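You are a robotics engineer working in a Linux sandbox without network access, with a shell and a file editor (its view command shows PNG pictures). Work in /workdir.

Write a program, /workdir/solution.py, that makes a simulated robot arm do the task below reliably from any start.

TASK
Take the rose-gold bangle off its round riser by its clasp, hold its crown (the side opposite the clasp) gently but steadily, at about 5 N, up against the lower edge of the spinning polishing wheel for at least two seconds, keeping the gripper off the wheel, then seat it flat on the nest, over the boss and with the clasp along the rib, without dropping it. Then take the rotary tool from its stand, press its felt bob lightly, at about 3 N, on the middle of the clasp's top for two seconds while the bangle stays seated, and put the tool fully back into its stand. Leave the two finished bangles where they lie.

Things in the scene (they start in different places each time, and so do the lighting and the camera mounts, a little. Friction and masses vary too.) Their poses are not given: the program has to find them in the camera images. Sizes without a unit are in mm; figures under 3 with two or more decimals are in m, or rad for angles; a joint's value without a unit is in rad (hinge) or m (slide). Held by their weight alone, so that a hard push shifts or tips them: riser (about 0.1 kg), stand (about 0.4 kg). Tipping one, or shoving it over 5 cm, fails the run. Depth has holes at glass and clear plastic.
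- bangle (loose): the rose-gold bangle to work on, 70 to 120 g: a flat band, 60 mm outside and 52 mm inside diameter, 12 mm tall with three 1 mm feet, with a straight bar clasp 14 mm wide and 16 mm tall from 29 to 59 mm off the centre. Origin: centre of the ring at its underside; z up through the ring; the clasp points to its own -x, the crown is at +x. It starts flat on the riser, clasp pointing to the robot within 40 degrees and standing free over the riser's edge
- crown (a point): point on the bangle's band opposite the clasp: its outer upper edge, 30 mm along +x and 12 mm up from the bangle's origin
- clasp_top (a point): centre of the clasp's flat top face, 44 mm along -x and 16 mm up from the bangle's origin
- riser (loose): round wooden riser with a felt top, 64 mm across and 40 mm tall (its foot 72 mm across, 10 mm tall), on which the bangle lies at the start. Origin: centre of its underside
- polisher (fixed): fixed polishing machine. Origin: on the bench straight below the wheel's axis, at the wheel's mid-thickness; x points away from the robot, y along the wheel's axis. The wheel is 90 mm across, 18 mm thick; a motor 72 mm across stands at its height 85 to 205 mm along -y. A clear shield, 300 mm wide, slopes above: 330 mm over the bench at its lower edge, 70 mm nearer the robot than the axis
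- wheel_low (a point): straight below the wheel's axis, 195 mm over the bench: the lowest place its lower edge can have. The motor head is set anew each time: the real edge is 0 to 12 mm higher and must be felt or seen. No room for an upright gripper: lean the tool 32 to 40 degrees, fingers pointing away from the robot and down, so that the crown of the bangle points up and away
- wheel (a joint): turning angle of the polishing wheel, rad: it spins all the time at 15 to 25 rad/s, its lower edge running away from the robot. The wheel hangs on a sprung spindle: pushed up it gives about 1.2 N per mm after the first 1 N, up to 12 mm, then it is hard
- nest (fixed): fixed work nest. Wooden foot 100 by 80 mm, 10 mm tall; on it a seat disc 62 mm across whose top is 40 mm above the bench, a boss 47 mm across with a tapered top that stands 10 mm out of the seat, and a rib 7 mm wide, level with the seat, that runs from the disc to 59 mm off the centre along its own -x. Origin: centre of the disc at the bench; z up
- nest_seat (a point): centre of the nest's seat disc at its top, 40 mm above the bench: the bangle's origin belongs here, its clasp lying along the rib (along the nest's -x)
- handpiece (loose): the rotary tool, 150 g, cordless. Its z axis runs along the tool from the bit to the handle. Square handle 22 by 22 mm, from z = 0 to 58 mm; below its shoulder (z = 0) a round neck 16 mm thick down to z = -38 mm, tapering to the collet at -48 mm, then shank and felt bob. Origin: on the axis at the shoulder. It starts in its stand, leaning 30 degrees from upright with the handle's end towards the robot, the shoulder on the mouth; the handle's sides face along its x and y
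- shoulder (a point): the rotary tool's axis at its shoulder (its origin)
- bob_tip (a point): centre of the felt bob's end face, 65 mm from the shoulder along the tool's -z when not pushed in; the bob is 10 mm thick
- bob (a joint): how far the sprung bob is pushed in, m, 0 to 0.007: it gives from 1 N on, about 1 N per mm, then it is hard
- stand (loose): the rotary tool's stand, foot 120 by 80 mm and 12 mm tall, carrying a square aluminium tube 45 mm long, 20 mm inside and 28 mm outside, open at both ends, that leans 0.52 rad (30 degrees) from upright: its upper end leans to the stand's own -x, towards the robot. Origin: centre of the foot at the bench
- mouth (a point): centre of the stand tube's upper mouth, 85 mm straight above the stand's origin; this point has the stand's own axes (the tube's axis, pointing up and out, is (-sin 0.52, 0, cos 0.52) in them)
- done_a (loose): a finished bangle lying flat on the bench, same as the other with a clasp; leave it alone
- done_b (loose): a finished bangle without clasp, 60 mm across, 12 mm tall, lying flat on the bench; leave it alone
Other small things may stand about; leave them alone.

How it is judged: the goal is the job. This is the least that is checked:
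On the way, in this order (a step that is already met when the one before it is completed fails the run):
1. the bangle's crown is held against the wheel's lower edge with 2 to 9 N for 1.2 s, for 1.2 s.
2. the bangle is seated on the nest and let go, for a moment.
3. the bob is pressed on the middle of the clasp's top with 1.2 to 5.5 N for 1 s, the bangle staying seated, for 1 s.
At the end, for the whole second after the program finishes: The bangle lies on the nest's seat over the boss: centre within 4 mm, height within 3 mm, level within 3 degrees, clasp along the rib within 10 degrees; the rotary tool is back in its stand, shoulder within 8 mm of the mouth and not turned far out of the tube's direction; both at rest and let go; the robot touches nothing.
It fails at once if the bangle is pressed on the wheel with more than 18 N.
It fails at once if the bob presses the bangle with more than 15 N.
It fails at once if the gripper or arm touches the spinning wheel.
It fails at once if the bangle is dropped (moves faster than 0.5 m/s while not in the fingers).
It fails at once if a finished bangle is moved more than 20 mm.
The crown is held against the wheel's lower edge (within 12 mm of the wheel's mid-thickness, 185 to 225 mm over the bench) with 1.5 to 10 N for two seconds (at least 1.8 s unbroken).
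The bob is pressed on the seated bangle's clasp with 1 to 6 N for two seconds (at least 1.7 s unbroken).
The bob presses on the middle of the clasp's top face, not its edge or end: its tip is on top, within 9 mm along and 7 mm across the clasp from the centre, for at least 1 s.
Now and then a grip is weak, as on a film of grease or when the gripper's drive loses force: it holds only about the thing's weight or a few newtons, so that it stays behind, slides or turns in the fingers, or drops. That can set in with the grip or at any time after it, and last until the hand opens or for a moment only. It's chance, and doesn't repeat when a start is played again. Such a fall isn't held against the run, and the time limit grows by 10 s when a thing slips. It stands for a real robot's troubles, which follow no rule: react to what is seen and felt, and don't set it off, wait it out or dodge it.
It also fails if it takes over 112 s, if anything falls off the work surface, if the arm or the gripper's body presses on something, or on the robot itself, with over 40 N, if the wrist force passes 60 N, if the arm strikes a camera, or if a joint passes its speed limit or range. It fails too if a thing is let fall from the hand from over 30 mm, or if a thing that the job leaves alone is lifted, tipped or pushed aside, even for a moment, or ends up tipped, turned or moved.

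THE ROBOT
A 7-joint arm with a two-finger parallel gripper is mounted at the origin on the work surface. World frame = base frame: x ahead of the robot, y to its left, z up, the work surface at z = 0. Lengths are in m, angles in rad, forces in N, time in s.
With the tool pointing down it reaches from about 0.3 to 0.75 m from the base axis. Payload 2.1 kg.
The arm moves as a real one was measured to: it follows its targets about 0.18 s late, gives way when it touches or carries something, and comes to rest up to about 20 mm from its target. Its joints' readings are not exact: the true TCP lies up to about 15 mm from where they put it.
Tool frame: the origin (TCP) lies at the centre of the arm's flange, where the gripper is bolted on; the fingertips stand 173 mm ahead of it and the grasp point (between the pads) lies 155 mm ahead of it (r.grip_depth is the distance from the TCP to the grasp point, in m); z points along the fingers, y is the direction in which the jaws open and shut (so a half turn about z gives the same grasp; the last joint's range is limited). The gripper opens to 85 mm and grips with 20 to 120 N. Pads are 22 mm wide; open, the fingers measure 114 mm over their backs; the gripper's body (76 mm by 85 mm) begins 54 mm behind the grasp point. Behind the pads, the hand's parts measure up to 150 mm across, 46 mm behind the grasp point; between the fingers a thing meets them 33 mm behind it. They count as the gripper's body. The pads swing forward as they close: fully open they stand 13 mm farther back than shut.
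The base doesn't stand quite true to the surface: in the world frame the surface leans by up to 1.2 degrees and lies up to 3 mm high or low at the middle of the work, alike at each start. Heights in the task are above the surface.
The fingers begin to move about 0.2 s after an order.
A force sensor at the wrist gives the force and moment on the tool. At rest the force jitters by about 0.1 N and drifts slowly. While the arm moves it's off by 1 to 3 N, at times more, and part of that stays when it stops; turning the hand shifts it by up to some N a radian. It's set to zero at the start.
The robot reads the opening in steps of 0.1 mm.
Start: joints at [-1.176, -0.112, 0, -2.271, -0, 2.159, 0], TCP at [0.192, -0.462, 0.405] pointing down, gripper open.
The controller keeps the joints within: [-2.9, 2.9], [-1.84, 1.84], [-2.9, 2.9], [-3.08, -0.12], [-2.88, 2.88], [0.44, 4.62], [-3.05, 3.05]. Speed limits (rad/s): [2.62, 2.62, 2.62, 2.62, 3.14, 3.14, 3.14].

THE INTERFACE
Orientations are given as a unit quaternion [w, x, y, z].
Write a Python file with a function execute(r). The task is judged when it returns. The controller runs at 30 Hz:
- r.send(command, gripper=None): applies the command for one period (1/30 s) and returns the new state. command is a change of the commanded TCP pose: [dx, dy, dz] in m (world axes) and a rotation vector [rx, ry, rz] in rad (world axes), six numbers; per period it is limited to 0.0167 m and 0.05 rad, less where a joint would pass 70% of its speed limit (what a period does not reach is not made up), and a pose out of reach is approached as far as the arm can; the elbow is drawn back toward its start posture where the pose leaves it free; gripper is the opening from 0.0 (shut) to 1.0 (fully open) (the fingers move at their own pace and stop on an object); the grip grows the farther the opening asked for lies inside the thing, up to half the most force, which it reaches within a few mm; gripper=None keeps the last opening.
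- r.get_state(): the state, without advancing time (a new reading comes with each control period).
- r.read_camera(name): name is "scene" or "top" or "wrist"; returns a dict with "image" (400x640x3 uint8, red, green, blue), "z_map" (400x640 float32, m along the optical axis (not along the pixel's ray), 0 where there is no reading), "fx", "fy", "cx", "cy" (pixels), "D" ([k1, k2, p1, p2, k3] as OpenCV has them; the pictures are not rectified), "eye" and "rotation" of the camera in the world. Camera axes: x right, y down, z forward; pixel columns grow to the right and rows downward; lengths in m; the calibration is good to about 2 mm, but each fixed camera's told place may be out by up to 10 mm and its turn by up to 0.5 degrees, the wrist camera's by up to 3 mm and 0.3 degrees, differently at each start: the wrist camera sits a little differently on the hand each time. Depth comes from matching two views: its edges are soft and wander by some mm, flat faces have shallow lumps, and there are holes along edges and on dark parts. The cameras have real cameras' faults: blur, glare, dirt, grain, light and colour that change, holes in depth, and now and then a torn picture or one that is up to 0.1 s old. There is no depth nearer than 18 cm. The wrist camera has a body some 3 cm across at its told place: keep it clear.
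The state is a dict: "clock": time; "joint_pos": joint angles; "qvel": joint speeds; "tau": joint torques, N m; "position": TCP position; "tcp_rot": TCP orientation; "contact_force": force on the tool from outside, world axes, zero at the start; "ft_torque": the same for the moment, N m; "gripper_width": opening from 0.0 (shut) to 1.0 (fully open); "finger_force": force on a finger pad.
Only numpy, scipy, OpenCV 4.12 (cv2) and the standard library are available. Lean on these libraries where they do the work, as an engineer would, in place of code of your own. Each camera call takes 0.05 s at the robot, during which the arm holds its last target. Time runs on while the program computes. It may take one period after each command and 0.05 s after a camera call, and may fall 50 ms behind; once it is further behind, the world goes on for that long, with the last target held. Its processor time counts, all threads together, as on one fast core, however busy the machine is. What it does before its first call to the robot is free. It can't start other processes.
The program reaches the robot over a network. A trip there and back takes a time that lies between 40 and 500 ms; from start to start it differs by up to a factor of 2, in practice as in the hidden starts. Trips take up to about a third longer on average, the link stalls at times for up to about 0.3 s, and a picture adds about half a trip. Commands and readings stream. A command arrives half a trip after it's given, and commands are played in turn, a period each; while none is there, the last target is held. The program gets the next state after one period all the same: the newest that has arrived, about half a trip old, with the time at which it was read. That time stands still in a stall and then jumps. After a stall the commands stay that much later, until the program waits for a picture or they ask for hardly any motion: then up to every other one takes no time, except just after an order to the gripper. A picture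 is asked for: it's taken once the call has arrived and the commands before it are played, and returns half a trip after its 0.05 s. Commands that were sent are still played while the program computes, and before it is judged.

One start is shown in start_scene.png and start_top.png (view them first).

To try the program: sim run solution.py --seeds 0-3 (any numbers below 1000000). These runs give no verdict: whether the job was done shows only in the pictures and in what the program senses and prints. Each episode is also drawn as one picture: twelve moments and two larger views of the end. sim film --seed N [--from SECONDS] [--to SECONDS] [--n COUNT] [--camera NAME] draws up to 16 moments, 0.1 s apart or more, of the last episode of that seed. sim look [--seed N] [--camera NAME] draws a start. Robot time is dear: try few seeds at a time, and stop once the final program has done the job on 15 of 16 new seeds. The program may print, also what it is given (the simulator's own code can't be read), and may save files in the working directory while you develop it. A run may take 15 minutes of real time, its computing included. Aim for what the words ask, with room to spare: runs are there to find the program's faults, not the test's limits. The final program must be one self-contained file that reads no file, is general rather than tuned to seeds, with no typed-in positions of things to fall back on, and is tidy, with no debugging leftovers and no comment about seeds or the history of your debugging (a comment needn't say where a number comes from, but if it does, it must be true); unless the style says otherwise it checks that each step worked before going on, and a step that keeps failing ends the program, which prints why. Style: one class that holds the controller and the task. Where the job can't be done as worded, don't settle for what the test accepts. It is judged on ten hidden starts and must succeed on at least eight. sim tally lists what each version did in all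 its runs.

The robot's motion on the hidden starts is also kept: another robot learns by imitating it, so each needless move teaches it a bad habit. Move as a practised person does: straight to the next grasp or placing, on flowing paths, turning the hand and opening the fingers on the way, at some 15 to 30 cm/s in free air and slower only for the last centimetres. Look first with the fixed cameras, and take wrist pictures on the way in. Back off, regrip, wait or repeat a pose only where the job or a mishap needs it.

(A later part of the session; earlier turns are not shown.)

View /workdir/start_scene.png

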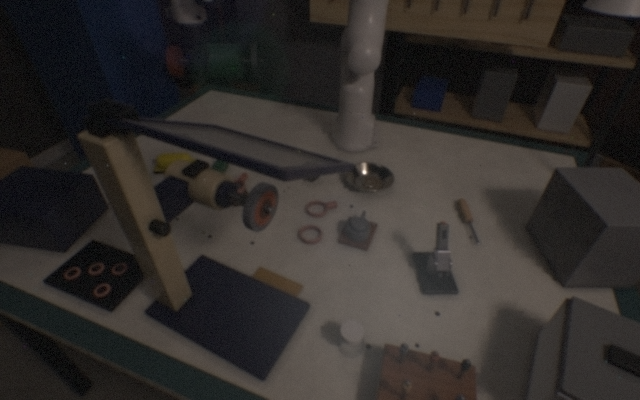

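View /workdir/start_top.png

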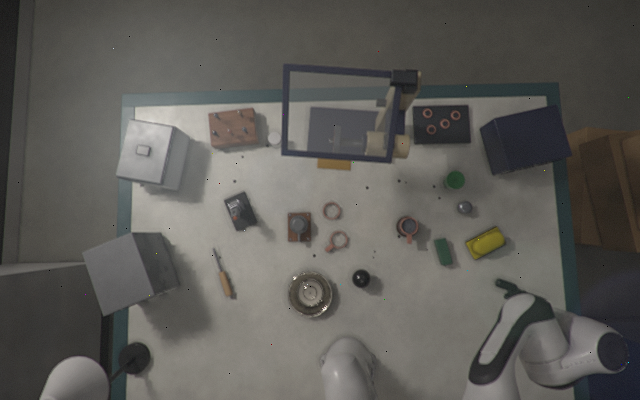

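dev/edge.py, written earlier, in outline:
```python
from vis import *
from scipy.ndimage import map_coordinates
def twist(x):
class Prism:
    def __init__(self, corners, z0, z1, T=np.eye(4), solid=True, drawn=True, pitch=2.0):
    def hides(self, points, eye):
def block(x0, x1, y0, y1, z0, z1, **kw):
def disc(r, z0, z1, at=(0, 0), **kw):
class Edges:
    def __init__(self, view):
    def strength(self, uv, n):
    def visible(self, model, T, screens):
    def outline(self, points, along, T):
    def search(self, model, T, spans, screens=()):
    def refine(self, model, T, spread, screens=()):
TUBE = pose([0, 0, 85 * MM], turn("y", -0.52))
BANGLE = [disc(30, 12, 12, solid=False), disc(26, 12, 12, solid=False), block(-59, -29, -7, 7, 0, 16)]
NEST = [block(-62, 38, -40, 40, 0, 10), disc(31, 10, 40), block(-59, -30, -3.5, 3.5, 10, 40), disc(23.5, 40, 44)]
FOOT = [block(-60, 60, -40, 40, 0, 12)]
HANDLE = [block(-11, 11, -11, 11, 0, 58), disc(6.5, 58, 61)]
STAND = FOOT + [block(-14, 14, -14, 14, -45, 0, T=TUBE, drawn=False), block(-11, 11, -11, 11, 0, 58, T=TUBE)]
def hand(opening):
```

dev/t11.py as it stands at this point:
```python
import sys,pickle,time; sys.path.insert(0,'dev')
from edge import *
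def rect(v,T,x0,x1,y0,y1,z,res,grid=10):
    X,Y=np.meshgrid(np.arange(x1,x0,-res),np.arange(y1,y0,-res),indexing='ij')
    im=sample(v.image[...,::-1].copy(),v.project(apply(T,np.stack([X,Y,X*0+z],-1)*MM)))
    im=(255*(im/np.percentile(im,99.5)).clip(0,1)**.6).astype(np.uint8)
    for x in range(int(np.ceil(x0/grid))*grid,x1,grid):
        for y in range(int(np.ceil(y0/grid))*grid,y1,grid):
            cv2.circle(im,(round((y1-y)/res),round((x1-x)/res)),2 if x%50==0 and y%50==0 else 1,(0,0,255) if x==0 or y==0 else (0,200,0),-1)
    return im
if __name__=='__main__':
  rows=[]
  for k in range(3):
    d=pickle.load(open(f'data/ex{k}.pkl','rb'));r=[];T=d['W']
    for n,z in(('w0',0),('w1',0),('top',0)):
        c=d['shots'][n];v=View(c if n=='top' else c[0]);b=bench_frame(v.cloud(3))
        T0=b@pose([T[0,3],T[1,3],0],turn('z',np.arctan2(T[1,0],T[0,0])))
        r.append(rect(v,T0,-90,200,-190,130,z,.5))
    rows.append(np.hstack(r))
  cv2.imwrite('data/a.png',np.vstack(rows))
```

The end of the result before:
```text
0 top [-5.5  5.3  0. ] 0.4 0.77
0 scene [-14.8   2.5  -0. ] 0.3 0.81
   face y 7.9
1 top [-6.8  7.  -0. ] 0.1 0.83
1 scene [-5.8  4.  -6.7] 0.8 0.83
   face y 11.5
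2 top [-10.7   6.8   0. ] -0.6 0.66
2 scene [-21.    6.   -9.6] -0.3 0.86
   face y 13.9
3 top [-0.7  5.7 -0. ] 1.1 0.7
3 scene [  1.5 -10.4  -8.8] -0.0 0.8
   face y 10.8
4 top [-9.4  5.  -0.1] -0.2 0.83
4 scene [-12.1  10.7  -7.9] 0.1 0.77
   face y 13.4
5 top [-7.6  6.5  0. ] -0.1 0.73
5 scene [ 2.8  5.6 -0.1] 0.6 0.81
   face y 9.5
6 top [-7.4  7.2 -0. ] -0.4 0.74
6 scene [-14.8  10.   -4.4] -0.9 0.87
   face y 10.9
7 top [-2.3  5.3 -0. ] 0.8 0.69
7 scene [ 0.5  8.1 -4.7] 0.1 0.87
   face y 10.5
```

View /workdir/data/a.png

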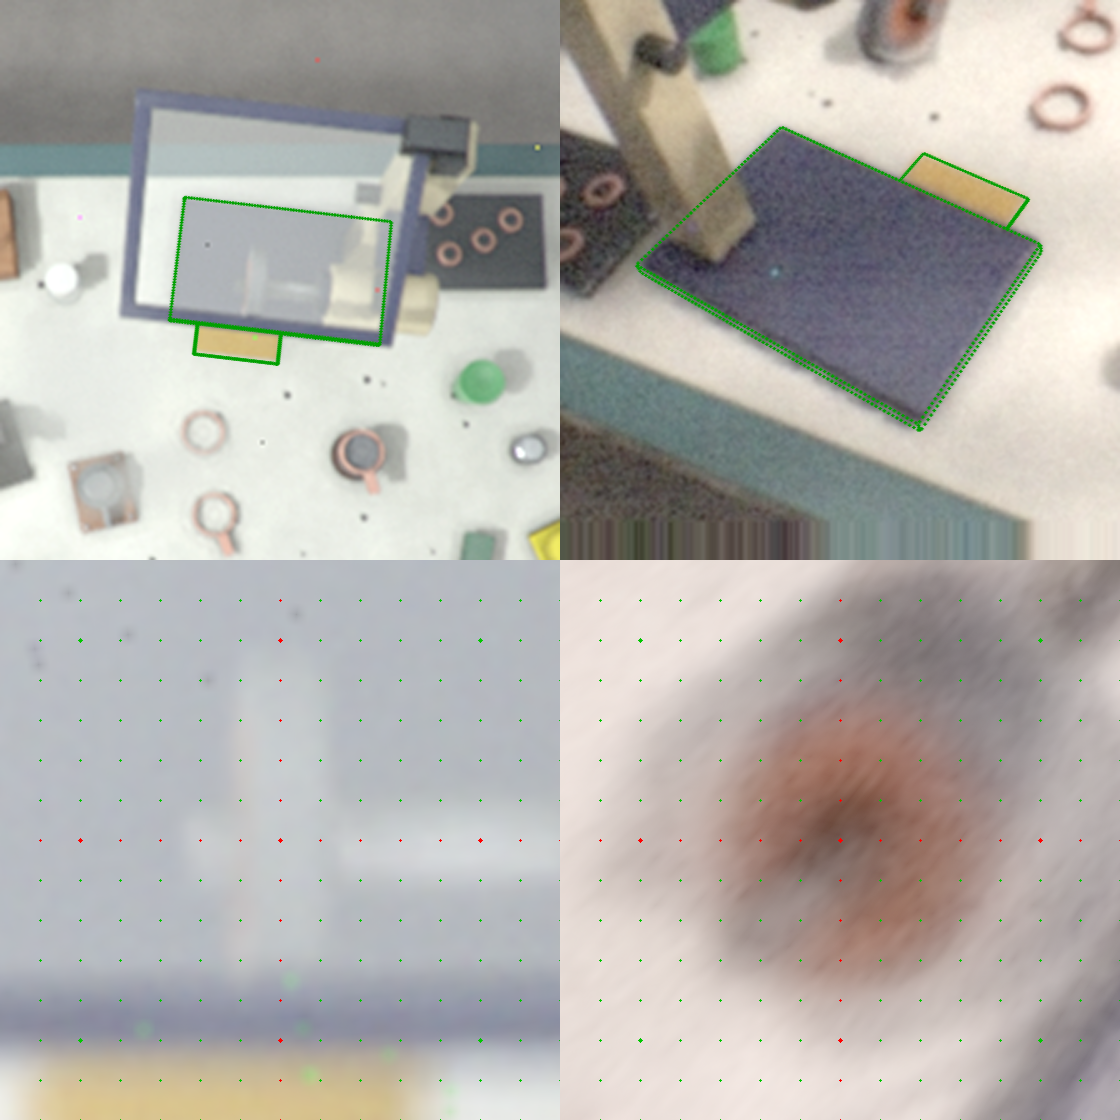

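```bash
cd /workdir; cat > dev/t13.py <<'E'
import sys,pickle,time,glob; sys.path.insert(0,'dev')
from edge import *
from t11 import rect
np.set_printoptions(precision=1,suppress=True,linewidth=160)
D=np.radians(1)
def pads(a=44,b=50,z0=122.5,z1=160):
    return [block(-11,11,*sorted([s*a,s*b]),z0,z1,pitch=1) for s in(-1,1)]
S=[]
for f in sorted(glob.glob('data/grab*.pkl')):
    d=pickle.load(open(f,'rb'));s=d['s'];S.append((View(d['wrist'][0]),from_quat(s['position'],s['tcp_rot'])))
for f in sorted(glob.glob('data/ex*.pkl')):
    c,s,_=pickle.load(open(f,'rb'))['shots']['b1'];S.append((View(c),from_quat(s['position'],s['tcp_rot'])))
SIDE=pose([-.011,0,0],turn('y',-np.pi/2))
def PAD(a=44,b=50,z0=122.5,z1=160): return [block(z0,z1,*sorted([s*a,s*b]),0,0,T=SIDE,solid=False,pitch=1) for s in(-1,1)]
ims=[];X=[]
for v,H in S:
    E=Edges(v);M=PAD();T1=E.search(M,H,[(.004,.0005)]*3+[(0,1)]*3);T,q=E.refine(M,T1,[.003]*3+[.003]*3)
    x=np.linalg.inv(H)@T;print(x[:3,3]*1e3,(apply(x,[0,0,.15])-[0,0,.15])*1e3,np.degrees(Rotation.from_matrix(x[:3,:3]).as_rotvec()),round(q,2));X.append(apply(x,[0,0,.15])-[0,0,.15])
    ims.append(rect(v,T@SIDE,110,170,-60,60,0,.125,grid=5).astype(float))
print(np.mean(X,0)*1e3,np.std(X,0)*1e3)
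d=pickle.load(open('data/ex2.pkl','rb'));c,s,_=d['shots']['n1'];v=View(c);E=Edges(v);b=bench_frame(v.cloud(3));T=d['N']
scr=[(hand(s['gripper_width']),from_quat(s['position'],s['tcp_rot']))]
NEST=[block(-60,40,-40,40,0,10)]+NEST[1:]
T0=b@pose([T[0,3],T[1,3],0],turn('z',np.arctan2(T[1,0],T[0,0])))
T1=E.search(NEST,T0,[(.027,.0015),(.027,.0015),(0,1),(0,1),(0,1),(9*D,3*D)],scr);T2,q=E.refine(NEST,T1,[.01,.01,.0002,.0002,.0002,.1],scr);print(q)
n=np.hstack([rect(v,T2,-70,50,-48,48,z,.15,grid=5) for z in(10.5,40,50)])
cv2.imwrite('data/a.png',np.vstack([np.hstack([np.mean(ims,0),ims[3]]),n[:,:1920]]).astype(np.uint8))
E
python3 dev/t13.py
```

View /workdir/data/a.png

```text
[ 1.3 -0.8 -3.1] [ 3.1 -0.8 -3.1] [ 0.   0.7 -0.3] 0.87
[-0.   0.5 -1.6] [ 0.  -0.2 -1.6] [ 0.3  0.  -0.1] 0.77
[-2.7 -0.6 -1.5] [ 3.9 -0.7 -1.7] [ 0.   2.5 -0. ] 0.61
[ 1.9  1.7 -4.2] [ 2.   1.7 -4.2] [ 0.   0.  -0.2] 0.64
[-2.8  0.  -3.6] [ 1.2  0.  -3.6] [-0.   1.5 -0.1] 0.87
[-6.4  0.3  0.1] [-0.3 -0.6 -0. ] [ 0.3  2.4 -0. ] 0.91
[ 0.6  0.7 -4.8] [ 0.5  0.7 -4.8] [-0. -0. -0.] 0.77
[ 0.7 -1.4 -2.6] [ 0.8 -1.4 -2.6] [-0.   0.  -0.2] 0.54
[-5.   2.8 -2.3] [ 2.7  2.2 -2.5] [ 0.2  2.9 -0.5] 0.77
[ 2.2 -2.1 -5. ] [ 2.2 -1.  -5. ] [-0.4  0.  -0. ] 0.78
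[ 3.2 -0.8 -3.7] [ 3.1 -0.7 -3.7] [-0. -0. -0.] 0.52
[ 1.7 -0.1 -3. ] [1.3 1.1 1.4]
0.8439490445859873
```

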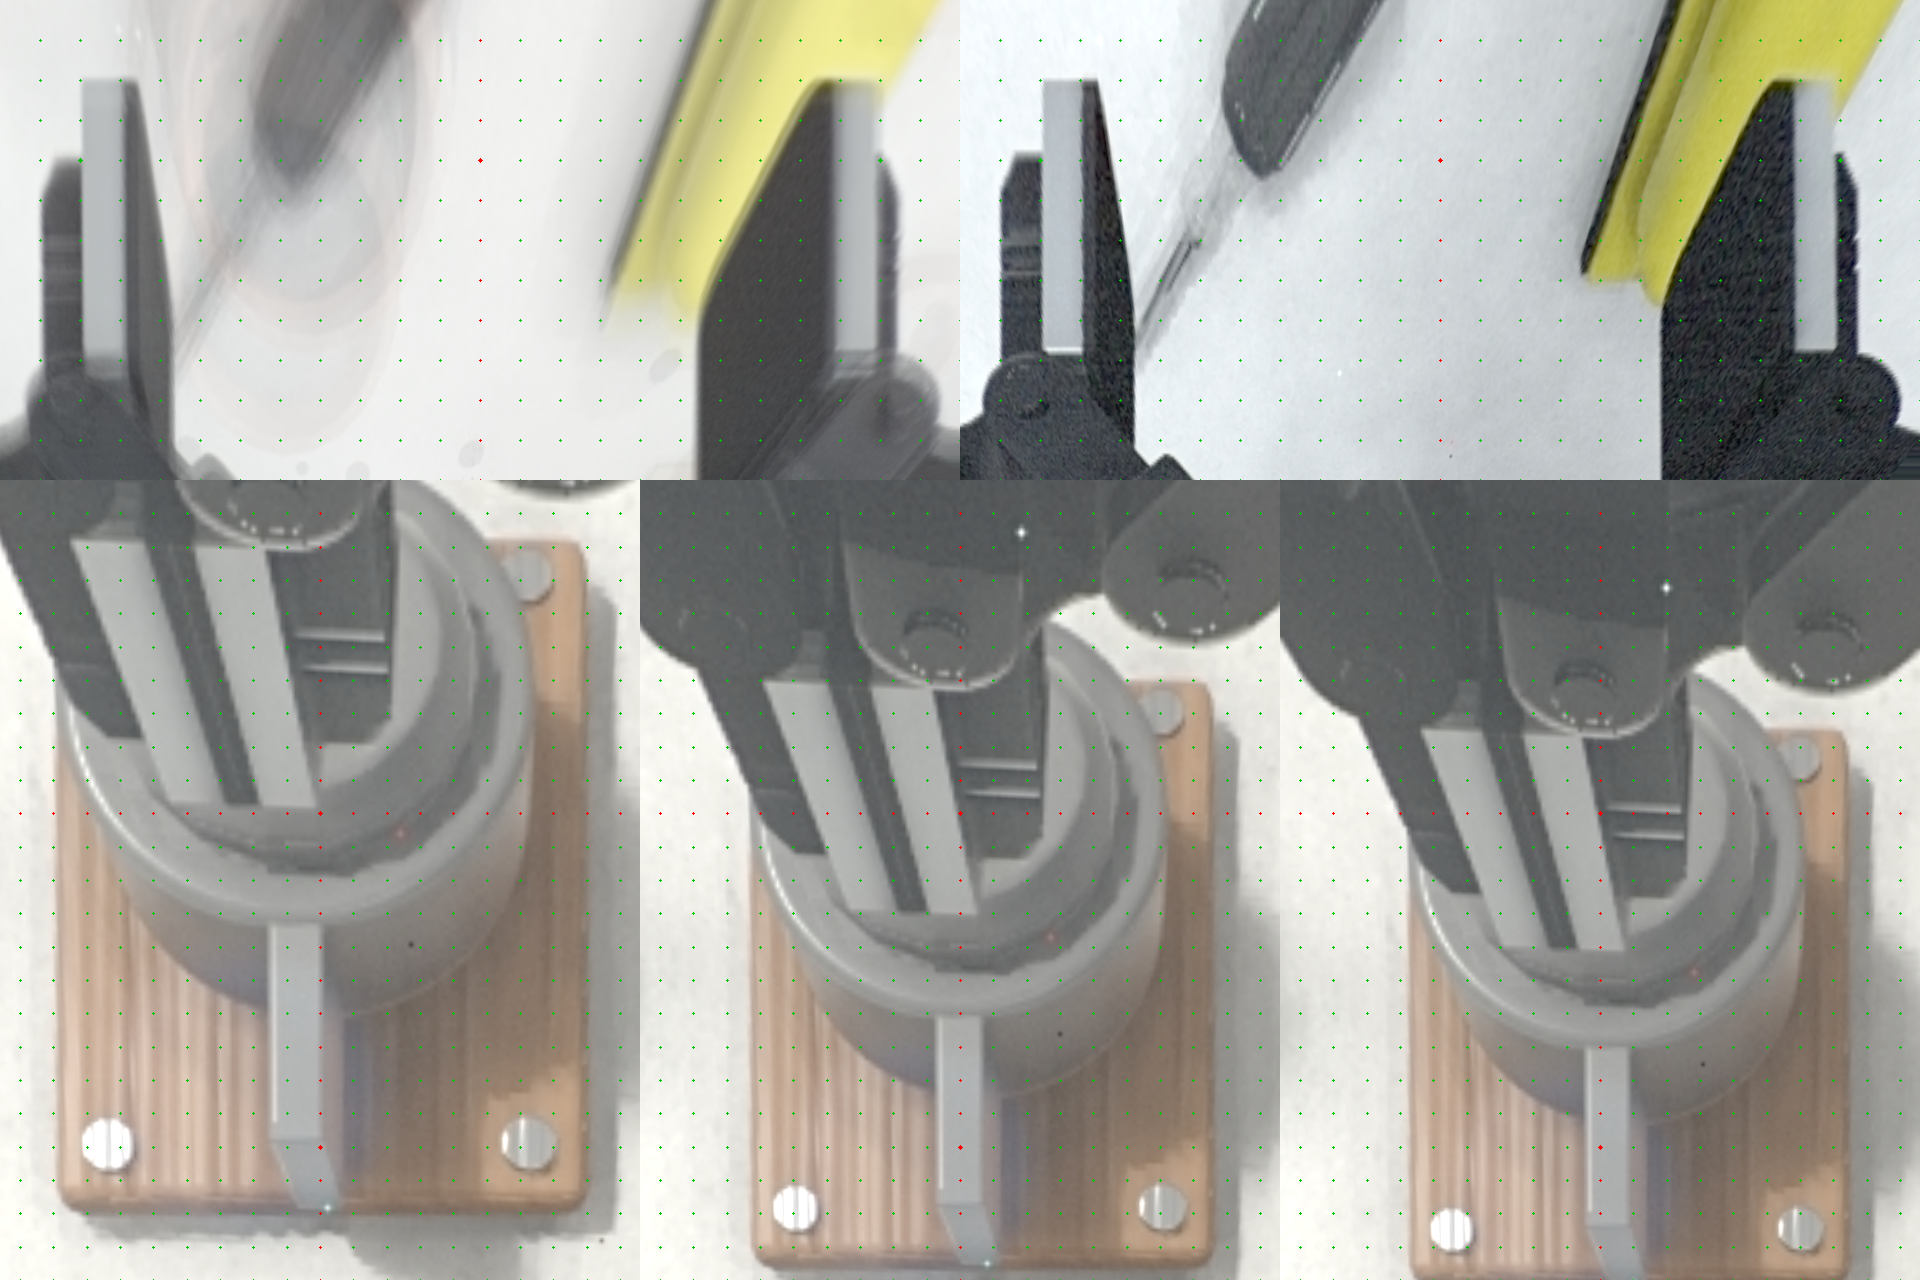

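```bash
cd /workdir; cat > solution.py <<'E'
"""Polish a bangle's crown on the wheel, seat it on the nest and buff its clasp with the rotary tool."""
from collections import deque
from types import SimpleNamespace

import cv2
import numpy as np
from scipy.interpolate import BSpline
from scipy.spatial.transform import Rotation

MM, DEG, DT = 1e-3, np.pi / 180, 1 / 30
UP = np.array([0.0, 0.0, 1.0])


# ---------------------------------------------------------------- poses (4 x 4 matrices)

def turn(axis, angle):
    return Rotation.from_euler(axis, angle).as_matrix()


def pose(p=(0, 0, 0), R=np.eye(3)):
    T = np.eye(4)
    T[:3, :3], T[:3, 3] = R, p
    return T


def at(x, y, z, R=np.eye(3)):
    """Pose from a place given in mm."""
    return pose(np.array([x, y, z]) * MM, R)


def from_quat(p, q):
    return pose(p, Rotation.from_quat(q, scalar_first=True).as_matrix())


def apply(T, points):
    return np.asarray(points) @ T[:3, :3].T + T[:3, 3]


def moved(T, step):
    """T shifted and turned about its own origin by six numbers in world axes."""
    return pose(T[:3, 3] + step[:3], cv2.Rodrigues(np.asarray(step[3:], float))[0] @ T[:3, :3])


def shifted(T, shift):
    return pose(T[:3, 3] + shift, T[:3, :3])


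def offset(A, B):
    """The step that takes B to A."""
    return np.r_[A[:3, 3] - B[:3, 3], Rotation.from_matrix(A[:3, :3] @ B[:3, :3].T).as_rotvec()]


def heading(T):
    return np.arctan2(T[1, 0], T[0, 0])


def laid_on(bench, T, height=0.0):
    """T's place and heading, set level at a height over the bench."""
    x, y, _ = apply(inv(bench), T[:3, 3])
    return bench @ pose([x, y, height], turn("z", heading(T)))


inv = np.linalg.inv
DOWN = np.diag([1.0, -1.0, -1.0])


def leaning(angle):
    """Hand orientation with the fingers pointing down and, by the angle, along +x."""
    return turn("y", -angle) @ DOWN


# ---------------------------------------------------------------- the arm

LINKS = [pose(R=turn("x", twist * np.pi / 2)) @ pose([a, 0, d]) for a, d, twist in [
    (0, 0.333, 0), (0, 0, -1), (0, 0.316, 1), (0.0825, 0, 1), (-0.0825, 0.384, -1), (0, 0, 1), (0.088, 0.107, 1)]]
JOINT_STIFFNESS = np.diag([40.0, 30, 50, 25, 35, 25, 10])
HAND_STIFFNESS = np.diag([400.0, 400, 400, 15, 15, 15])
JOINT_FRICTION = np.array([0.4, 1.0, 0.6, 0.95, 0.75, 0.5, 0.45])
ELBOW_PULL = np.array([0, 1, 1, 1, 1, 1, 0]) * 0.5 * DT
SAG = 2.5
ARM_LAG = 0.18
LEVER = np.array([1, 1, 1, 0.25, 0.25, 0.25])    # weighs turning (rad) against travel (m)


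def kinematics(q):
    """Flange pose and its Jacobian."""
    T, frames = np.eye(4), []
    for link, c, s in zip(LINKS, np.cos(q), np.sin(q)):
        T = T @ link @ np.array([[c, -s, 0, 0], [s, c, 0, 0], [0, 0, 1, 0], [0, 0, 0, 1]])
        frames.append(T)
    axes, origins = np.array(frames)[:, :3, 2], np.array(frames)[:, :3, 3]
    return T, np.vstack([np.cross(axes, T[:3, 3] - origins).T, axes.T])


# ---------------------------------------------------------------- pictures

def as_view(shot):
    K = np.array([[shot["fx"], 0, shot["cx"]], [0, shot["fy"], shot["cy"]], [0, 0, 1]])
    return SimpleNamespace(image=shot["image"], depth=shot["z_map"], K=K, D=np.asarray(shot["D"], float),
                           T=from_quat(shot["eye"], shot["rotation"]), screens=[])


def project(view, points):
    p = (points - view.T[:3, 3]) @ view.T[:3, :3]
    z = np.maximum(p[..., 2], 0.01)
    x, y = p[..., 0] / z, p[..., 1] / z
    k1, k2, p1, p2, k3 = view.D
    r2 = np.minimum(x * x + y * y, 1.5)
    k = 1 + r2 * (k1 + r2 * (k2 + r2 * k3))
    u = x * k + 2 * p1 * x * y + p2 * (r2 + 2 * x * x)
    v = y * k + 2 * p2 * x * y + p1 * (r2 + 2 * y * y)
    return np.stack([u * view.K[0, 0] + view.K[0, 2], v * view.K[1, 1] + view.K[1, 2]], -1)


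def cloud(view, stride=1):
    v, u = (index * stride for index in np.nonzero(view.depth[::stride, ::stride]))
    rays = cv2.undistortPoints(np.stack([u, v], -1).astype(np.float32)[:, None], view.K, view.D)[:, 0]
    return apply(view.T, np.c_[rays, np.ones(len(u))] * view.depth[v, u, None])


def sample(image, uv):
    return cv2.remap(image, uv.astype(np.float32), None, cv2.INTER_LINEAR)


def fit_plane(points, bands):
    """z = a x + b y + c, refitted to the points within ever narrower bands. Gives (a, b, c) and those points."""
    A = np.c_[points[:, :2], np.ones(len(points))]
    keep = np.ones(len(points), bool)
    for band in bands:
        w = np.linalg.lstsq(A[keep], points[keep, 2], rcond=None)[0]
        keep = abs(A @ w - points[:, 2]) < band * MM
    return w, points[keep]


def bench_frame(points):
    """The work surface as this camera sees it."""
    low = points[(abs(points[:, 2]) < 0.035) & (np.hypot(points[:, 0], points[:, 1]) < 0.85)]
    counts, levels = np.histogram(low[:, 2], 35, (-0.035, 0.035))
    low = low[abs(low[:, 2] - levels[counts.argmax()] - MM) < 8 * MM]
    (a, b, c), _ = fit_plane(low[::max(1, len(low) // 5000)], [5, 3, 2.5, 2.5])
    return pose([0, 0, c], Rotation.from_rotvec([b, -a, 0]).as_matrix())


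# ---------------------------------------------------------------- rough poses from the top camera

CELL = 3 * MM
GRID = np.mgrid[0.2:0.8:CELL, -0.52:0.52:CELL]


def within(x, y, x0, x1, half_width):
    return (x > x0) & (x < x1) & (abs(y) < half_width)


# A plan gives, over a thing's own x and y in mm, its heights and where (and how high) it is red or dark.
def bangle_plan(x, y):
    r, clasp = np.hypot(x, y), within(x, y, -59, -29, 7)
    return dict(red=(clasp | (abs(r - 28) < 3), 52), dark=(clasp * 0.5 + (r < 33), 40),
                height=np.maximum(clasp * 52, (r < 32) * 44))


def nest_plan(x, y):
    foot, seat = within(x, y, -58, 42, 40), (np.hypot(x, y) < 31) | within(x, y, -59, 0, 3.5)
    return dict(red=(foot & ~seat, 20), dark=(foot, 10), height=foot * 10 + seat * 30 + (np.hypot(x, y) < 22) * 10)


def stand_plan(x, y):
    foot, tool = within(x, y, -60, 60, 40), within(x, y, -38, 32, 13)
    return dict(dark=(foot, 12), height=np.maximum(foot * 12, tool * np.minimum(105 - 1.5 * x, 135)))


def as_map(view):
    """Height map of the bench, in mm."""
    points = cloud(view)
    bench = bench_frame(points)
    points = apply(inv(bench), points)
    edges = [np.r_[axis, axis[-1] + CELL] - CELL / 2 for axis in (GRID[0][:, 0], GRID[1][0])]
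    total, count = (cv2.GaussianBlur(np.histogram2d(*points.T[:2], edges, weights=w)[0].astype(np.float32), (0, 0), 1)
                    for w in (np.clip(points[:, 2] / MM, -5, 200), None))
    seen = (count > 0.1).astype(np.float32)
    return SimpleNamespace(view=view, bench=bench, points=points, seen=seen, height=seen * total / np.maximum(count, 0.1))


def map_layer(top, kind, height):
    """Redness or darkness of the picture, laid on the map at a height in mm."""
    plane = np.stack([*GRID, np.full_like(GRID[0], height * MM)], -1)
    rgb = sample(top.view.image, project(top.view, apply(top.bench, plane))).astype(np.float32)
    rgb /= np.median(rgb[::4, ::4].reshape(-1, 3), 0) + 1
    grey = rgb.mean(-1)
    if kind == "red":
        return np.clip((rgb[..., 0] - rgb[..., 1]) / (grey + 0.3), -0.1, 0.3)
    return -np.clip(grey, 0.4, 1.2)


def match_plan(top, plan, headings):
    """Where on the map a plan fits best, and how well (up to 1)."""
    n = 26
    u, v = np.mgrid[-n:n + 1, -n:n + 1] * CELL / MM

    def correlate(layer, pattern, method=cv2.TM_CCORR):
        return cv2.matchTemplate(layer, cv2.GaussianBlur(pattern.astype(np.float32), (0, 0), 0.8), method)

    layers = {kind: map_layer(top, kind, spec[1]) for kind, spec in plan(u, v).items() if kind != "height"}
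    around = correlate(top.height ** 2, np.hypot(u, v) < 68)
    best = (-np.inf, None)
    for angle in headings:
        parts = plan(np.cos(angle) * u + np.sin(angle) * v, np.cos(angle) * v - np.sin(angle) * u)
        h = parts["height"].astype(float)
        score = 2 * correlate(top.height, h) / (around + correlate(top.seen, h * h) + 0.05 * (h * h).sum())
        for kind, layer in layers.items():
            score += correlate(layer, parts[kind][0], cv2.TM_CCOEFF_NORMED)
        i, j = np.unravel_index(score.argmax(), score.shape)
        if score[i, j] > best[0]:
            best = score[i, j], top.bench @ pose([*GRID[:, i + n, j + n], 0], turn("z", angle))
    return best[1], best[0] / (1 + len(layers))


def find_polisher(top):
    """The polisher's pose from the sloping frame of its shield, or None."""
    p = top.points
    p = p[(abs(p[:, 2] - 0.39) < 0.07) & (p[:, 0] > 0.5) & (abs(p[:, 1]) < 0.35)]
    if len(p) < 300:
        return None
    (a, b, _), frame = fit_plane(p, [30, 15, 8, 6, 6])
    R = turn("z", np.arctan2(b, a))
    low, high = np.percentile(frame @ R, [1, 99], axis=0)
    if abs(high[1] - low[1] - 0.315) > 0.03:
        return None
    return top.bench @ pose(R=R) @ pose([low[0] + 0.069, high[1] - 0.144, 0])


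# ---------------------------------------------------------------- exact poses from edges in the wrist picture

def prism(corners, z0, z1, T=np.eye(4), drawn=True, pitch=2.0):
    """A convex outline (mm, anticlockwise) drawn out from z0 to z1: its faces, and points along its edges."""
    a = np.array(corners, float)
    b = np.roll(a, -1, 0)
    out = (b - a)[:, ::-1] * [1, -1] / np.linalg.norm(b - a, axis=1)[:, None]
    normals = np.r_[np.c_[out, np.zeros(len(a))], [UP, -UP]] @ T[:3, :3].T
    lines = [(np.r_[p, z], np.r_[q, z]) for z in {z0, z1} for p, q in zip(a, b)]
    if len(a) == 4 and z1 > z0:
        lines += [(np.r_[p, z0], np.r_[p, z1]) for p in a]
    points, along = [], []
    for p, q in lines if drawn else []:
        n = max(1, round(np.linalg.norm(q - p) / pitch))
        points += [p + (q - p) * (i + 0.5) / n for i in range(n)]
        along += [(q - p) / np.linalg.norm(q - p)] * n
    return SimpleNamespace(solid=z1 > z0, normals=normals,
                           levels=np.r_[(out * a).sum(1), z1, -z0] * MM + normals @ T[:3, 3],
                           points=apply(T, np.reshape(points, (-1, 3)) * MM),
                           along=np.reshape(along, (-1, 3)) @ T[:3, :3].T)


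def block(x0, x1, y0, y1, z0, z1, **options):
    y0, y1 = sorted([y0, y1])
    return prism([(x0, y0), (x1, y0), (x1, y1), (x0, y1)], z0, z1, **options)


def disc(radius, z0, z1, **options):
    a = np.linspace(0, 2 * np.pi, max(12, int(2.5 * radius)), endpoint=False)
    return prism(np.c_[np.cos(a), np.sin(a)] * radius, z0, z1, **options)


def hidden_by(part, points, eye):
    gap = part.levels - 0.3 * MM - points @ part.normals.T
    rate = (eye - points) @ part.normals.T
    t = gap / np.where(rate == 0, 1e-12, rate)
    return np.where(rate < 0, t, 0).max(1).clip(0) < np.where(rate >= 0, t, 1).min(1)


def add_edges(view):
    """Structure tensor of brightness and colour, so that edges count alike in light and in shadow."""
    red, green, blue = cv2.split(cv2.GaussianBlur(view.image.astype(np.float32), (0, 0), 0.9))
    grey = (red + green + blue) / 3
    grey += 0.15 * float(grey.mean()) + 3
    channels = [np.log(grey), 2.5 * (red - green) / grey, 1.5 * (green - blue) / grey]
    slopes = [[cv2.Sobel(c, cv2.CV_32F, *d, scale=1 / 8) for d in ((1, 0), (0, 1))] for c in channels]
    view.tensor = cv2.merge([sum(g[i] * g[j] for g in slopes) for i, j in ((0, 0), (0, 1), (1, 1))])
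    view.faint = 0.02 + 1.5 * float(np.sqrt(np.median(view.tensor[::4, ::4, 0])))


def edge_strength(view, uv, normal):
    """0 to 1: how clearly an edge with this normal runs through each picture point."""
    xx, xy, yy = cv2.split(sample(view.tensor, uv))
    nx, ny = np.moveaxis(normal.astype(np.float32), -1, 0)
    s = np.sqrt(np.maximum(xx * (3 * nx * nx - 2) + xy * (6 * nx * ny) + yy * (3 * ny * ny - 2), 0))
    return s / (s + view.faint)


def visible_edges(view, model, T):
    points, along = np.vstack([part.points for part in model]), np.vstack([part.along for part in model])
    uv = project(view, apply(T, points))
    keep = ((uv > 4) & (uv < np.array(view.depth.shape[::-1]) - 5)).all(1)
    for parts, frame in [(model, T), *view.screens]:
        local, eye = apply(inv(frame) @ T, points), apply(inv(frame), view.T[:3, 3])
        for part in parts:
            if part.solid:
                keep[keep] = ~hidden_by(part, local[keep], eye)
    return points[keep], along[keep]


def outline(view, points, along, T):
    uv = project(view, apply(T, points))
    d = project(view, apply(T, points + along * MM)) - uv
    return uv, d[:, ::-1] * [1, -1] / (np.linalg.norm(d, axis=1, keepdims=True) + 1e-9)


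def nudged(T, step):
    """T shifted (mm) and turned (degrees) in its own axes."""
    return T @ moved(np.eye(4), step * np.repeat([MM, DEG], 3))


def search_edges(view, model, T, reach, pitch):
    """The pose whose edges show best, on a grid about T. Reach is in mm and degrees; pitch is one of each."""
    points, along = visible_edges(view, model, T)
    if len(points) < 12:
        return T
    points, along = (a[::1 + len(a) // 150] for a in (points, along))
    axes = [np.arange(-round(r / s), round(r / s) + 1) * s for r, s in zip(reach, np.repeat(pitch, 3))]
    shifts, spins = (np.stack(np.meshgrid(*half), -1).reshape(-1, 3) for half in (axes[:3], axes[3:]))
    flow = project(view, apply(T, points) + shifts[:, None] * MM @ T[:3, :3].T) - project(view, apply(T, points))
    flow = flow.astype(np.float32)
    best = (-1, None)
    for spin in spins:
        uv, normal = outline(view, points, along, nudged(T, np.r_[0, 0, 0, spin]))
        score = edge_strength(view, flow + uv.astype(np.float32), normal).mean(1)
        if score.max() > best[0]:
            best = score.max(), np.r_[shifts[score.argmax()], spin]
    return nudged(T, best[1])


def fit_edges(view, model, T, spread):
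    """Pull the model on to the picture's edges; spread says how far T may be out (mm, degrees).

    Gives the pose and the share of the model's visible edges that were found."""
    x, spread = np.zeros(6), np.asarray(spread, float)
    for reach in (5, 4, 3, 2.5, 2.5):
        now = nudged(T, x * spread)
        points, along = visible_edges(view, model, now)
        if len(points) < 12:
            return T, 0.0
        uv, normal = outline(view, points, along, now)
        steps = np.arange(-reach, reach + 0.1, 0.25)
        s = edge_strength(view, uv[:, None] + steps[:, None] * normal[:, None], normal[:, None])
        k = (s / (1 - s) * np.exp(-0.5 * (steps / reach) ** 2)).argmax(1)
        clear = s[np.arange(len(k)), k] * (k > 0) * (k < len(steps) - 1)
        J = np.stack([((project(view, apply(nudged(T, (x + 0.01 * e) * spread), points)) - uv) * normal).sum(1) / 0.01
                      for e in np.eye(6)], 1)
        dx = np.zeros(6)
        for scale in (reach, reach / 2, 0.8, 0.8):
            w = clear ** 2 / (1 + ((steps[k] - J @ dx) / scale) ** 2)
            dx = np.linalg.solve(J.T * w @ J + np.eye(6), J.T * w @ steps[k] - x)
        x += dx
    return nudged(T, x * spread), float(np.mean((clear > 0.4) & (abs(steps[k] - J @ dx) < 1.2)))


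# ---------------------------------------------------------------- the things, in mm

TUBE = at(0, 0, 85, turn("y", -0.52))
BANGLE = [disc(29.6, 12, 12), disc(25.8, 12, 12), block(-58.8, -29.2, -6.8, 6.8, 0.5, 15.8)]
NEST = [block(-57.6, 41.6, -39.6, 39.6, 0.5, 9.6), disc(30.8, 10, 39.8), block(-59, -30, -3.5, 3.5, 10, 40),
        disc(19.5, 50, 50), *(disc(4, 11, 11, T=at(x, y, 0)) for x in (-50, 34) for y in (-32, 32))]
POLISHER = [block(0, 180, -200, 100, 0, 12, pitch=4), block(-44, 0, -60, 60, 0, 2, pitch=3)]
STAND = [block(-59.4, 59.4, -39.4, 39.4, 0.5, 11.5), block(-14, 14, -19, 19, -70, 0, T=TUBE, drawn=False),
         block(-12, 12, -12, 12, 0, 60, T=TUBE, drawn=False)]
HANDLE = [block(-10.6, 10.6, -10.6, 10.6, 0.4, 57.6, pitch=1.5), disc(6.5, 61, 61)]
PADS = [block(122, 155.6, side * 44, side * 49.1, 0, 0, T=at(-11, 0, 0, turn("y", -np.pi / 2)), pitch=1)
        for side in (-1, 1)]


def fingers(opening):
    """Blocks in the flange's frame that cover what the fingers hide from the wrist camera."""
    half, tip = opening * 42.5, 171 - 13 * opening ** 2.3
    return [part for side in (-1, 1) for part in (
        block(-12, 12, side * half, side * (half + 14), tip - 40, tip, drawn=False),
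        block(-18, 18, side * (half - 2), side * 70, 60, tip - 40, drawn=False))]


CROWN = at(30, 0, 12)
CLASP_TOP = at(-44, 0, 16)
BOB_TIP = at(0, 0, -65)
ON_CLASP = at(-46, 0, 12, DOWN)                    # the hand on the bangle
ON_HANDLE = at(0, 0, 35, leaning(-10 * DEG))       # the hand on the tool: less lean keeps the wrist off its singularity
WHEEL_LEAN = 36 * DEG


class Failure(Exception):
    pass


class Polisher:
    """The arm's controller and the job. Poses of the hand are poses of the grasp point."""

    def __init__(self, robot):
        self.robot = robot
        self.state = robot.get_state()
        self.to_flange = pose([0, 0, -robot.grip_depth])
        self.posture = self.joints = np.array(self.state["joint_pos"])
        self.target = self.hand
        self.command = self.target @ self.to_flange
        self.targets = deque([self.target] * 40, maxlen=40)
        self.forces = deque([np.zeros(3)] * 30, maxlen=30)
        self.trim, self.drag, self.load = np.zeros(6), np.zeros(7), np.zeros(6)
        self.opening, self.speed, self.delay = 1.0, 0.0, 12
        self.map_error = np.zeros(3)

    # ------------------------------------------------------------ servo

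    @property
    def hand(self):
        return from_quat(self.state["position"], self.state["tcp_rot"]) @ inv(self.to_flange)

    def tick(self, target=None, free=True):
        """One control period towards a hand pose."""
        if target is not None:
            self.target = target
        self.targets.append(self.target)
        if free:
            hand = self.hand
            past = [self.targets[-k] for k in range(self.delay - 3, self.delay + 5)]
            gaps = [np.linalg.norm(T[:3, 3] - hand[:3, 3]) + 0.1 * np.linalg.norm(T[:3, :3] - hand[:3, :3]) for T in past]
            error = offset(past[int(np.argmin(gaps))], hand)
            pace = np.linalg.norm(offset(past[0], past[-1]) * LEVER) / (7 * DT)
            self.trim += np.clip(error * LEVER, -8 * MM, 8 * MM) / LEVER * DT * 0.5 / (self.delay * DT) / (1 + (pace / 0.1) ** 2)
        wanted = moved(self.target, self.trim) @ self.to_flange
        flange, J = kinematics(self.joints)
        back = J.T @ inv(J @ J.T + 1e-4 * np.eye(6))
        step = back @ offset(wanted, flange) + (np.eye(7) - back @ J) @ (ELBOW_PULL * (self.posture - self.joints))
        self.joints = self.joints + step
        self.drag = np.clip(self.drag + np.clip(step / 0.0015, -0.4, 0.4), -1, 1)
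        torque = JOINT_FRICTION * self.drag + J.T @ (self.load + np.r_[SAG * UP, 0, 0, 0])
        command = moved(wanted, J @ np.linalg.solve(J.T @ HAND_STIFFNESS @ J + JOINT_STIFFNESS, torque))
        change = offset(command, self.command)
        change /= max(1, np.linalg.norm(change[:3]) / 0.016, np.linalg.norm(change[3:]) / 0.048)
        self.command = moved(self.command, change)
        self.state = self.robot.send(change, self.opening)
        self.forces.append(np.array(self.state["contact_force"]))

    def wait(self, seconds, free=True):
        self.speed = 0.0
        for _ in range(round(seconds / DT)):
            self.tick(free=free)

    def move(self, *poses, speed=0.25, arrive=0.0, free=True):
        """Sweep past the first poses, rounding them off, to the last, reaching it at the speed `arrive`."""
        start = self.target
        corners = np.array([offset(T, start) for T in (start, *poses)])
        degree = min(2, len(poses))
        knots = np.r_[[0] * degree, np.linspace(0, 1, len(corners) - degree + 1), [1] * degree]
        path = BSpline(knots, corners, degree)(np.linspace(0, 1, 200))
        way = np.r_[0, np.cumsum(np.linalg.norm(np.diff(path, axis=0) * LEVER, axis=1))]
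        done = 0.0
        while done < way[-1]:
            braking = np.sqrt(arrive ** 2 + 2 * 0.35 * (way[-1] - done))
            self.speed = max(min(speed, self.speed + 0.6 * DT, braking), 0.005)
            done += self.speed * DT
            self.tick(moved(start, np.array([np.interp(done, way, column) for column in path.T])), free)
        self.speed = arrive

    def settle(self, tolerance=1.2 * MM, patience=1.5):
        self.speed = 0.0
        for _ in range(round(patience / DT)):
            if np.linalg.norm(offset(self.target, self.hand)[:3]) < tolerance:
                break
            self.tick()

    def force(self, ticks=3):
        return np.mean(list(self.forces)[-ticks:], 0)

    def feel(self, direction, reach, threshold, speed=0.015, blind=0.0):
        """Creep along a direction until something resists. Gives the force reading in free air, or None."""
        start, travel = self.target, 0.0
        for n in range(round(reach / speed / DT) + self.delay):
            travel = min(reach, travel + speed * DT)
            self.tick(shifted(start, direction * travel))
            if n >= self.delay:
                zero = np.median(list(self.forces)[-min(n - 4, 24):-3], 0)
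                if (zero - self.force()) @ direction > threshold:
                    return zero
        return None

    def press(self, point, direction, zero, force, spring, seconds):
        """Hold a force at a point of the hand against a sprung thing (N/m) for an unbroken time."""
        start, effort, since = self.target, 0.0, None
        arm = apply(start, point) - (start @ self.to_flange)[:3, 3]
        for _ in range(round((seconds + 5) / DT)):
            felt = (zero - self.force()) @ direction
            if abs(felt - force) > 0.06 * force:
                effort += np.clip(force - felt, -4, 4) * 0.45 / self.delay
            self.load = effort * np.r_[direction, np.cross(arm, direction)]
            self.tick(shifted(start, direction * effort / spring), free=False)
            if abs(felt - force) > 0.3 * force:
                since = None
            elif since is None:
                since = self.state["clock"]
            elif self.state["clock"] - since > seconds:
                return True
        return False

    def unload(self):
        self.load = np.zeros(6)

    def grip(self, width):
        self.opening = 0.0
        for _ in range(45):
            before = self.state["gripper_width"]
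            self.tick(free=False)
            if self.state["gripper_width"] * 85 < width + 3 and abs(before - self.state["gripper_width"]) < 0.002:
                break
        self.wait(0.1, free=False)
        return abs(self.state["gripper_width"] * 85 - width) < 3

    def release(self, width):
        self.opening = width / 85
        for _ in range(45):
            self.tick(free=False)
            if self.state["gripper_width"] * 85 > width - 12:
                break

    # ------------------------------------------------------------ seeing

    def survey(self):
        asked = self.state["clock"]
        top = as_map(as_view(self.robot.read_camera("top")))
        headings = np.arange(-48, 49, 8) * DEG
        self.bangle, self.nest, self.stand = (match_plan(top, plan, headings)[0] for plan in (bangle_plan, nest_plan, stand_plan))
        self.polisher = find_polisher(top)

    def calibrate(self):
        """Find how the wrist camera really sits, from where it sees the open pads."""
        view = as_view(self.robot.read_camera("wrist"))
        add_edges(view)
        flange = self.hand @ self.to_flange
        self.told_mount = inv(flange) @ view.T
        seen, found = fit_edges(view, PADS, search_edges(view, PADS, flange, [4, 4, 4, 0, 0, 0], [0.7, 1]), [2, 2, 2, 0, 0, 0])
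        self.mount = inv(seen) @ view.T if found > 0.5 else self.told_mount
        print("mount", found, (self.mount - self.told_mount)[:3, 3] / MM)

    def look(self):
        self.wait(0.2)
        view = as_view(self.robot.read_camera("wrist"))
        self.state = self.robot.get_state()
        flange = view.T @ inv(self.told_mount)
        view.T, view.hand = flange @ self.mount, flange @ inv(self.to_flange)
        view.screens = [(fingers(self.state["gripper_width"]), flange)]
        view.bench = bench_frame(cloud(view, 4))
        add_edges(view)
        self.targets.extend([self.target] * self.delay)
        return view

    def locate(self, view, model, guess, height=0.0, reach=21, swing=9):
        guess = laid_on(view.bench, guess, height)
        T, found = fit_edges(view, model, search_edges(view, model, guess, [reach, reach, 0, 0, 0, swing], [1.5, 3]), [3, 3, 0.1, 0, 0, 3])
        print("locate", found, offset(T, guess) / np.repeat([MM, DEG], 3))
        return T

    # ------------------------------------------------------------ the job

    def take_bangle(self):
        self.move(self.bangle @ at(-40, -10, 135, DOWN), speed=0.3)
        bangle = self.locate(self.look(), BANGLE, self.bangle, 40 * MM, reach=39)
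        self.map_error = (bangle[:3, 3] - self.bangle[:3, 3]) * [1, 1, 0]
        self.opening = 40 / 85
        grasp = bangle @ ON_CLASP
        self.move(shifted(grasp, UP * 0.05), shifted(grasp, UP * 0.02), arrive=0.05)
        self.move(grasp, speed=0.05)
        self.settle()
        print("grip", self.grip(14))
        self.held = inv(self.hand) @ bangle @ at(0, 0, 0)
        print("held", offset(self.held, inv(ON_CLASP)) / np.repeat([MM, DEG], 3))
        self.held = at(self.held[0, 3] / MM, 0, self.held[2, 3] / MM, self.held[:3, :3])

    def under_wheel(self, back, height, lean):
        """Hand pose with the crown short of the wheel's axis and at a height (mm), leaning in the arm's own plane."""
        x, y, _ = self.polisher[:3, 3]
        frame = self.polisher @ pose(R=turn("z", np.arctan2(y, x) - heading(self.polisher)))
        hand = frame @ at(-back, 0, height, leaning(lean))
        return hand @ pose(-(self.held @ CROWN)[:3, 3])

    def polish_crown(self):
        self.polisher = shifted(self.polisher, self.map_error)
        self.move(shifted(self.target, UP * 0.06), self.under_wheel(110, 130, 12 * DEG), self.under_wheel(50, 148, 28 * DEG))
        self.polisher = self.locate(self.look(), POLISHER, self.polisher, swing=3)
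        self.move(self.under_wheel(5, 160, 35 * DEG), self.under_wheel(0, 184, WHEEL_LEAN), speed=0.15, arrive=0.015)
        zero = self.feel(UP, 0.035, 0.8)
        print("touch", apply(inv(self.polisher) @ self.hand @ self.held, CROWN[:3, 3]) / MM)
        print("press", self.press((self.held @ CROWN)[:3, 3], UP, zero, 5.0, 1200, 2.4))
        self.unload()

    def seat_bangle(self):
        self.nest = shifted(self.nest, self.map_error)
        self.move(self.under_wheel(0, 165, WHEEL_LEAN), self.under_wheel(70, 140, 22 * DEG), self.nest @ at(-15, -10, 115, DOWN))
        self.nest = self.locate(self.look(), NEST, self.nest)
        seated = self.nest @ at(0, 0, 40) @ inv(self.held)
        self.move(shifted(seated, UP * 0.04), shifted(seated, UP * 0.014), arrive=0.02)
        zero = self.feel(-UP, 0.028, 2.0, speed=0.02)
        print("seat", zero is not None, offset(self.hand, seated) / np.repeat([MM, DEG], 3))
        self.bangle = self.nest @ at(0, 0, 40)
        self.target = shifted(self.target, UP * (self.hand[2, 3] - self.target[2, 3] - 2 * MM))
        self.release(40)

    def take_tool(self):
        self.stand = shifted(self.stand, self.map_error)
        self.opening = 50 / 85
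        view_pose = self.stand @ TUBE @ at(0, 0, 75) @ ON_HANDLE
        self.move(shifted(self.target, UP * 0.13), view_pose)
        view = self.look()
        self.stand = self.locate(view, STAND, self.stand)
        tool = search_edges(view, HANDLE, self.stand @ TUBE, [2, 2, 0, 4, 6, 0], [1, 2])
        tool, found = fit_edges(view, HANDLE, tool, [1, 1, 0.3, 2, 2, 3])
        print("tool", found, offset(inv(self.stand @ TUBE) @ tool, np.eye(4)) / np.repeat([MM, DEG], 3))
        grasp = tool @ ON_HANDLE
        axis = (self.stand @ TUBE)[:3, 2]
        self.move(shifted(grasp, axis * 0.055), shifted(grasp, axis * 0.02), arrive=0.05)
        self.move(grasp, speed=0.05)
        self.settle()
        print("grip", self.grip(22))
        self.held = inv(self.hand) @ tool
        print("held", offset(self.held, inv(ON_HANDLE)) / np.repeat([MM, DEG], 3))
        self.held = at(self.held[0, 3] / MM, 0, self.held[2, 3] / MM, self.held[:3, :3])
        self.move(shifted(self.target, axis * 0.06), speed=0.1, arrive=0.1)

    def over_clasp(self, height):
        return self.bangle @ CLASP_TOP @ at(0, 0, height) @ inv(self.held @ BOB_TIP)

    def buff_clasp(self):
        axis = (self.stand @ TUBE)[:3, 2]
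        self.move(shifted(self.target, axis * 0.04), self.over_clasp(60), self.over_clasp(30))
        self.bangle = self.locate(self.look(), BANGLE, self.bangle, 40 * MM, reach=9)
        self.move(self.over_clasp(20), self.over_clasp(10), arrive=0.015)
        zero = self.feel(-UP, 0.025, 0.7, speed=0.012)
        print("touch", apply(inv(self.bangle @ CLASP_TOP) @ self.hand @ self.held, BOB_TIP[:3, 3]) / MM)
        print("press", self.press((self.held @ BOB_TIP)[:3, 3], -UP, zero, 3.0, 1000, 2.4))
        self.unload()

    def in_tube(self, height):
        return self.stand @ TUBE @ at(0, 0, height) @ inv(self.held)

    def return_tool(self):
        self.move(self.over_clasp(60), self.in_tube(110), self.in_tube(85))
        self.stand = self.locate(self.look(), STAND, self.stand, reach=9, swing=3)
        axis = (self.stand @ TUBE)[:3, 2]
        self.move(self.in_tube(75), self.in_tube(60), speed=0.04, arrive=0.04)
        self.move(self.in_tube(12), speed=0.04, arrive=0.02)
        zero = self.feel(-axis, 0.024, 2.0, speed=0.02)
        print("in", zero is not None, offset(self.hand, self.in_tube(0)) / np.repeat([MM, DEG], 3))
        self.target = shifted(self.target, axis * ((self.hand - self.target)[:3, 3] @ axis - MM))
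        self.release(50)
        self.move(shifted(self.target, axis * 0.075))
        self.look()

    def run(self):
        self.calibrate()
        self.survey()
        self.take_bangle()
        self.polish_crown()
        self.seat_bangle()
        self.take_tool()
        self.buff_clasp()
        self.return_tool()


def execute(r):
    Polisher(r).run()
E
cat > dev/tail.py <<'E'

# ---- development harness
import pickle, glob, traceback, sys, os
np.set_printoptions(precision=1, suppress=True, linewidth=170)
class Tap:
    def __init__(s, r): s.r=r; s.grip_depth=r.grip_depth; s.log=[]; s.shots=[]; s.job=None
    def get_state(s): return s.r.get_state()
    def where(s):
        f=sys._getframe(2); names=[]
        while f and f.f_code.co_name not in('run','execute'): names.append(f.f_code.co_name); f=f.f_back
        return [n for n in names if n!='tick'][::-1]
    def send(s, c, g=None):
        g=s.meddle(g)
        st=s.r.send(c,g); j=s.job
        s.log.append(dict(st,target=j.target,cmd=j.command,trim=j.trim.copy(),drag=j.drag.copy(),g=g,where=s.where(),q=j.joints))
        return st
    def meddle(s,g): return g
    def read_camera(s, n):
        c=s.r.read_camera(n); j=s.job
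        s.shots.append(dict(name=n,shot=c,state=s.r.get_state(),where=s.where(),vars={k:v for k,v in vars(j).items() if isinstance(v,np.ndarray)})); return c
def execute(r):
    t=Tap(r); t.job=Polisher(t)
    try: t.job.run()
    except Exception: traceback.print_exc(file=sys.stdout)
    tag='%s_%04d'%(TAG,int(t.shots[1]['shot']['eye'][0]*1e6)%10000); print('log',tag)
    pickle.dump(dict(log=t.log,shots=t.shots),open('/workdir/data/run_%s.pkl'%tag,'wb'))
E
cat > dev/go.sh <<'E'
#!/bin/bash
cd /workdir; (cat solution.py; echo "TAG='$1'"; cat dev/tail.py $3) > dev/tapped.py; sim run dev/tapped.py --seeds $2
E
chmod +x dev/go.sh; python3 -c "import solution" && time dev/go.sh a 0-1
```

```text
seed 0: ran (43.73 s, 0.68 s of it while the program computed)
  peaks (forces smoothed over 0.04 s; joint_speed as a share of its limit): {'wrist_N': 18.37, 'joint_speed': 0.34}
  printed:
    mount 0.9487179487179487 [-1.5  0.9  1.6]
    locate 0.8654708520179372 [  2.5 -12.3   0.3  -0.    0.    1. ]
    grip True
    held [-1.4 -0.9 -0.2  0.1 -0.   0.1]
    locate 0.8625429553264605 [ 6.   8.5  0.1 -0.   0.   1.8]
    touch [  0.2  -0.4 206. ]
    press True
    locate 0.8100686498855835 [ 3.6  6.   0.1  0.1 -0.  -2.9]
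    seat True [-0.3  1.2  0.5  0.1  0.   0.1]
    locate 0.9074889867841409 [-0.3  9.1 -0.  -0.1 -0.   2.7]
    tool 0.786046511627907 [ 2.5  2.5 -0.1  2.2 -4.7  2. ]
    grip True
    held [-0.8 -0.2 -0.4  0.1 -0.1 -0.1]
    locate 0.3706293706293706 [ 0.1  1.3 -0.  -0.1  0.   1.7]
    touch [ 0.2  0.4 -2.2]
    press True
    locate 0.9070796460176991 [-0.4  0.4 -0.1 -0.  -0.   0.1]
    in True [ 0.8  2.9 43.1  1.4 -2.4  0.1]
    log a_0003
seed 1: ran (39.48 s, 0.91 s of it while the program computed)
  peaks (forces smoothed over 0.04 s; joint_speed as a share of its limit): {'wrist_N': 24.04, 'joint_speed': 0.34}
  printed:
    mount 0.9487179487179487 [-1.1 -2.1  1.4]
    locate 0.8526785714285714 [ 12.6 -26.7   0.7   0.1  -0.1  -4.1]
    grip True
    held [-1.7  0.   0.1 -0.1  0.1  0.2]
    locate 0.832089552238806 [ 5.7 13.6  0.1 -0.   0.   1.2]
    touch [  0.7   0.  200.4]
    press True
    locate 0.802247191011236 [ 5.2  6.9  0.1  0.1 -0.  -3.8]
    seat True [-1.5 -0.6  7.4  0.  -0.   0.2]
    locate 0.8666666666666667 [ 6.7 11.4  0.2 -0.1 -0.   3.2]
    tool 0.7777777777777778 [ 2.9  1.9 -0.1  1.6 -5.6  1.2]
    grip True
    held [-1.5  0.2  0.1 -0.   0.   0. ]
    locate 0.375 [ 0.1 -2.5  0.  -0.1  0.   3.7]
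    touch [-0.9 -0.5 -2. ]
    press True
    locate 0.8355555555555556 [ 0.2  0.  -0.  -0.  -0.   0.2]
    in True [ 4.4  2.2 42.6  1.5 -2.4 -0. ]
    log a_7469
seed 0 drawn, picture: /workdir/pics/film_13_0.png
seed 1 drawn, picture: /workdir/pics/film_13_1.png
2 run

real	1m46.068s
user	0m0.053s
sys	0m0.015s
```

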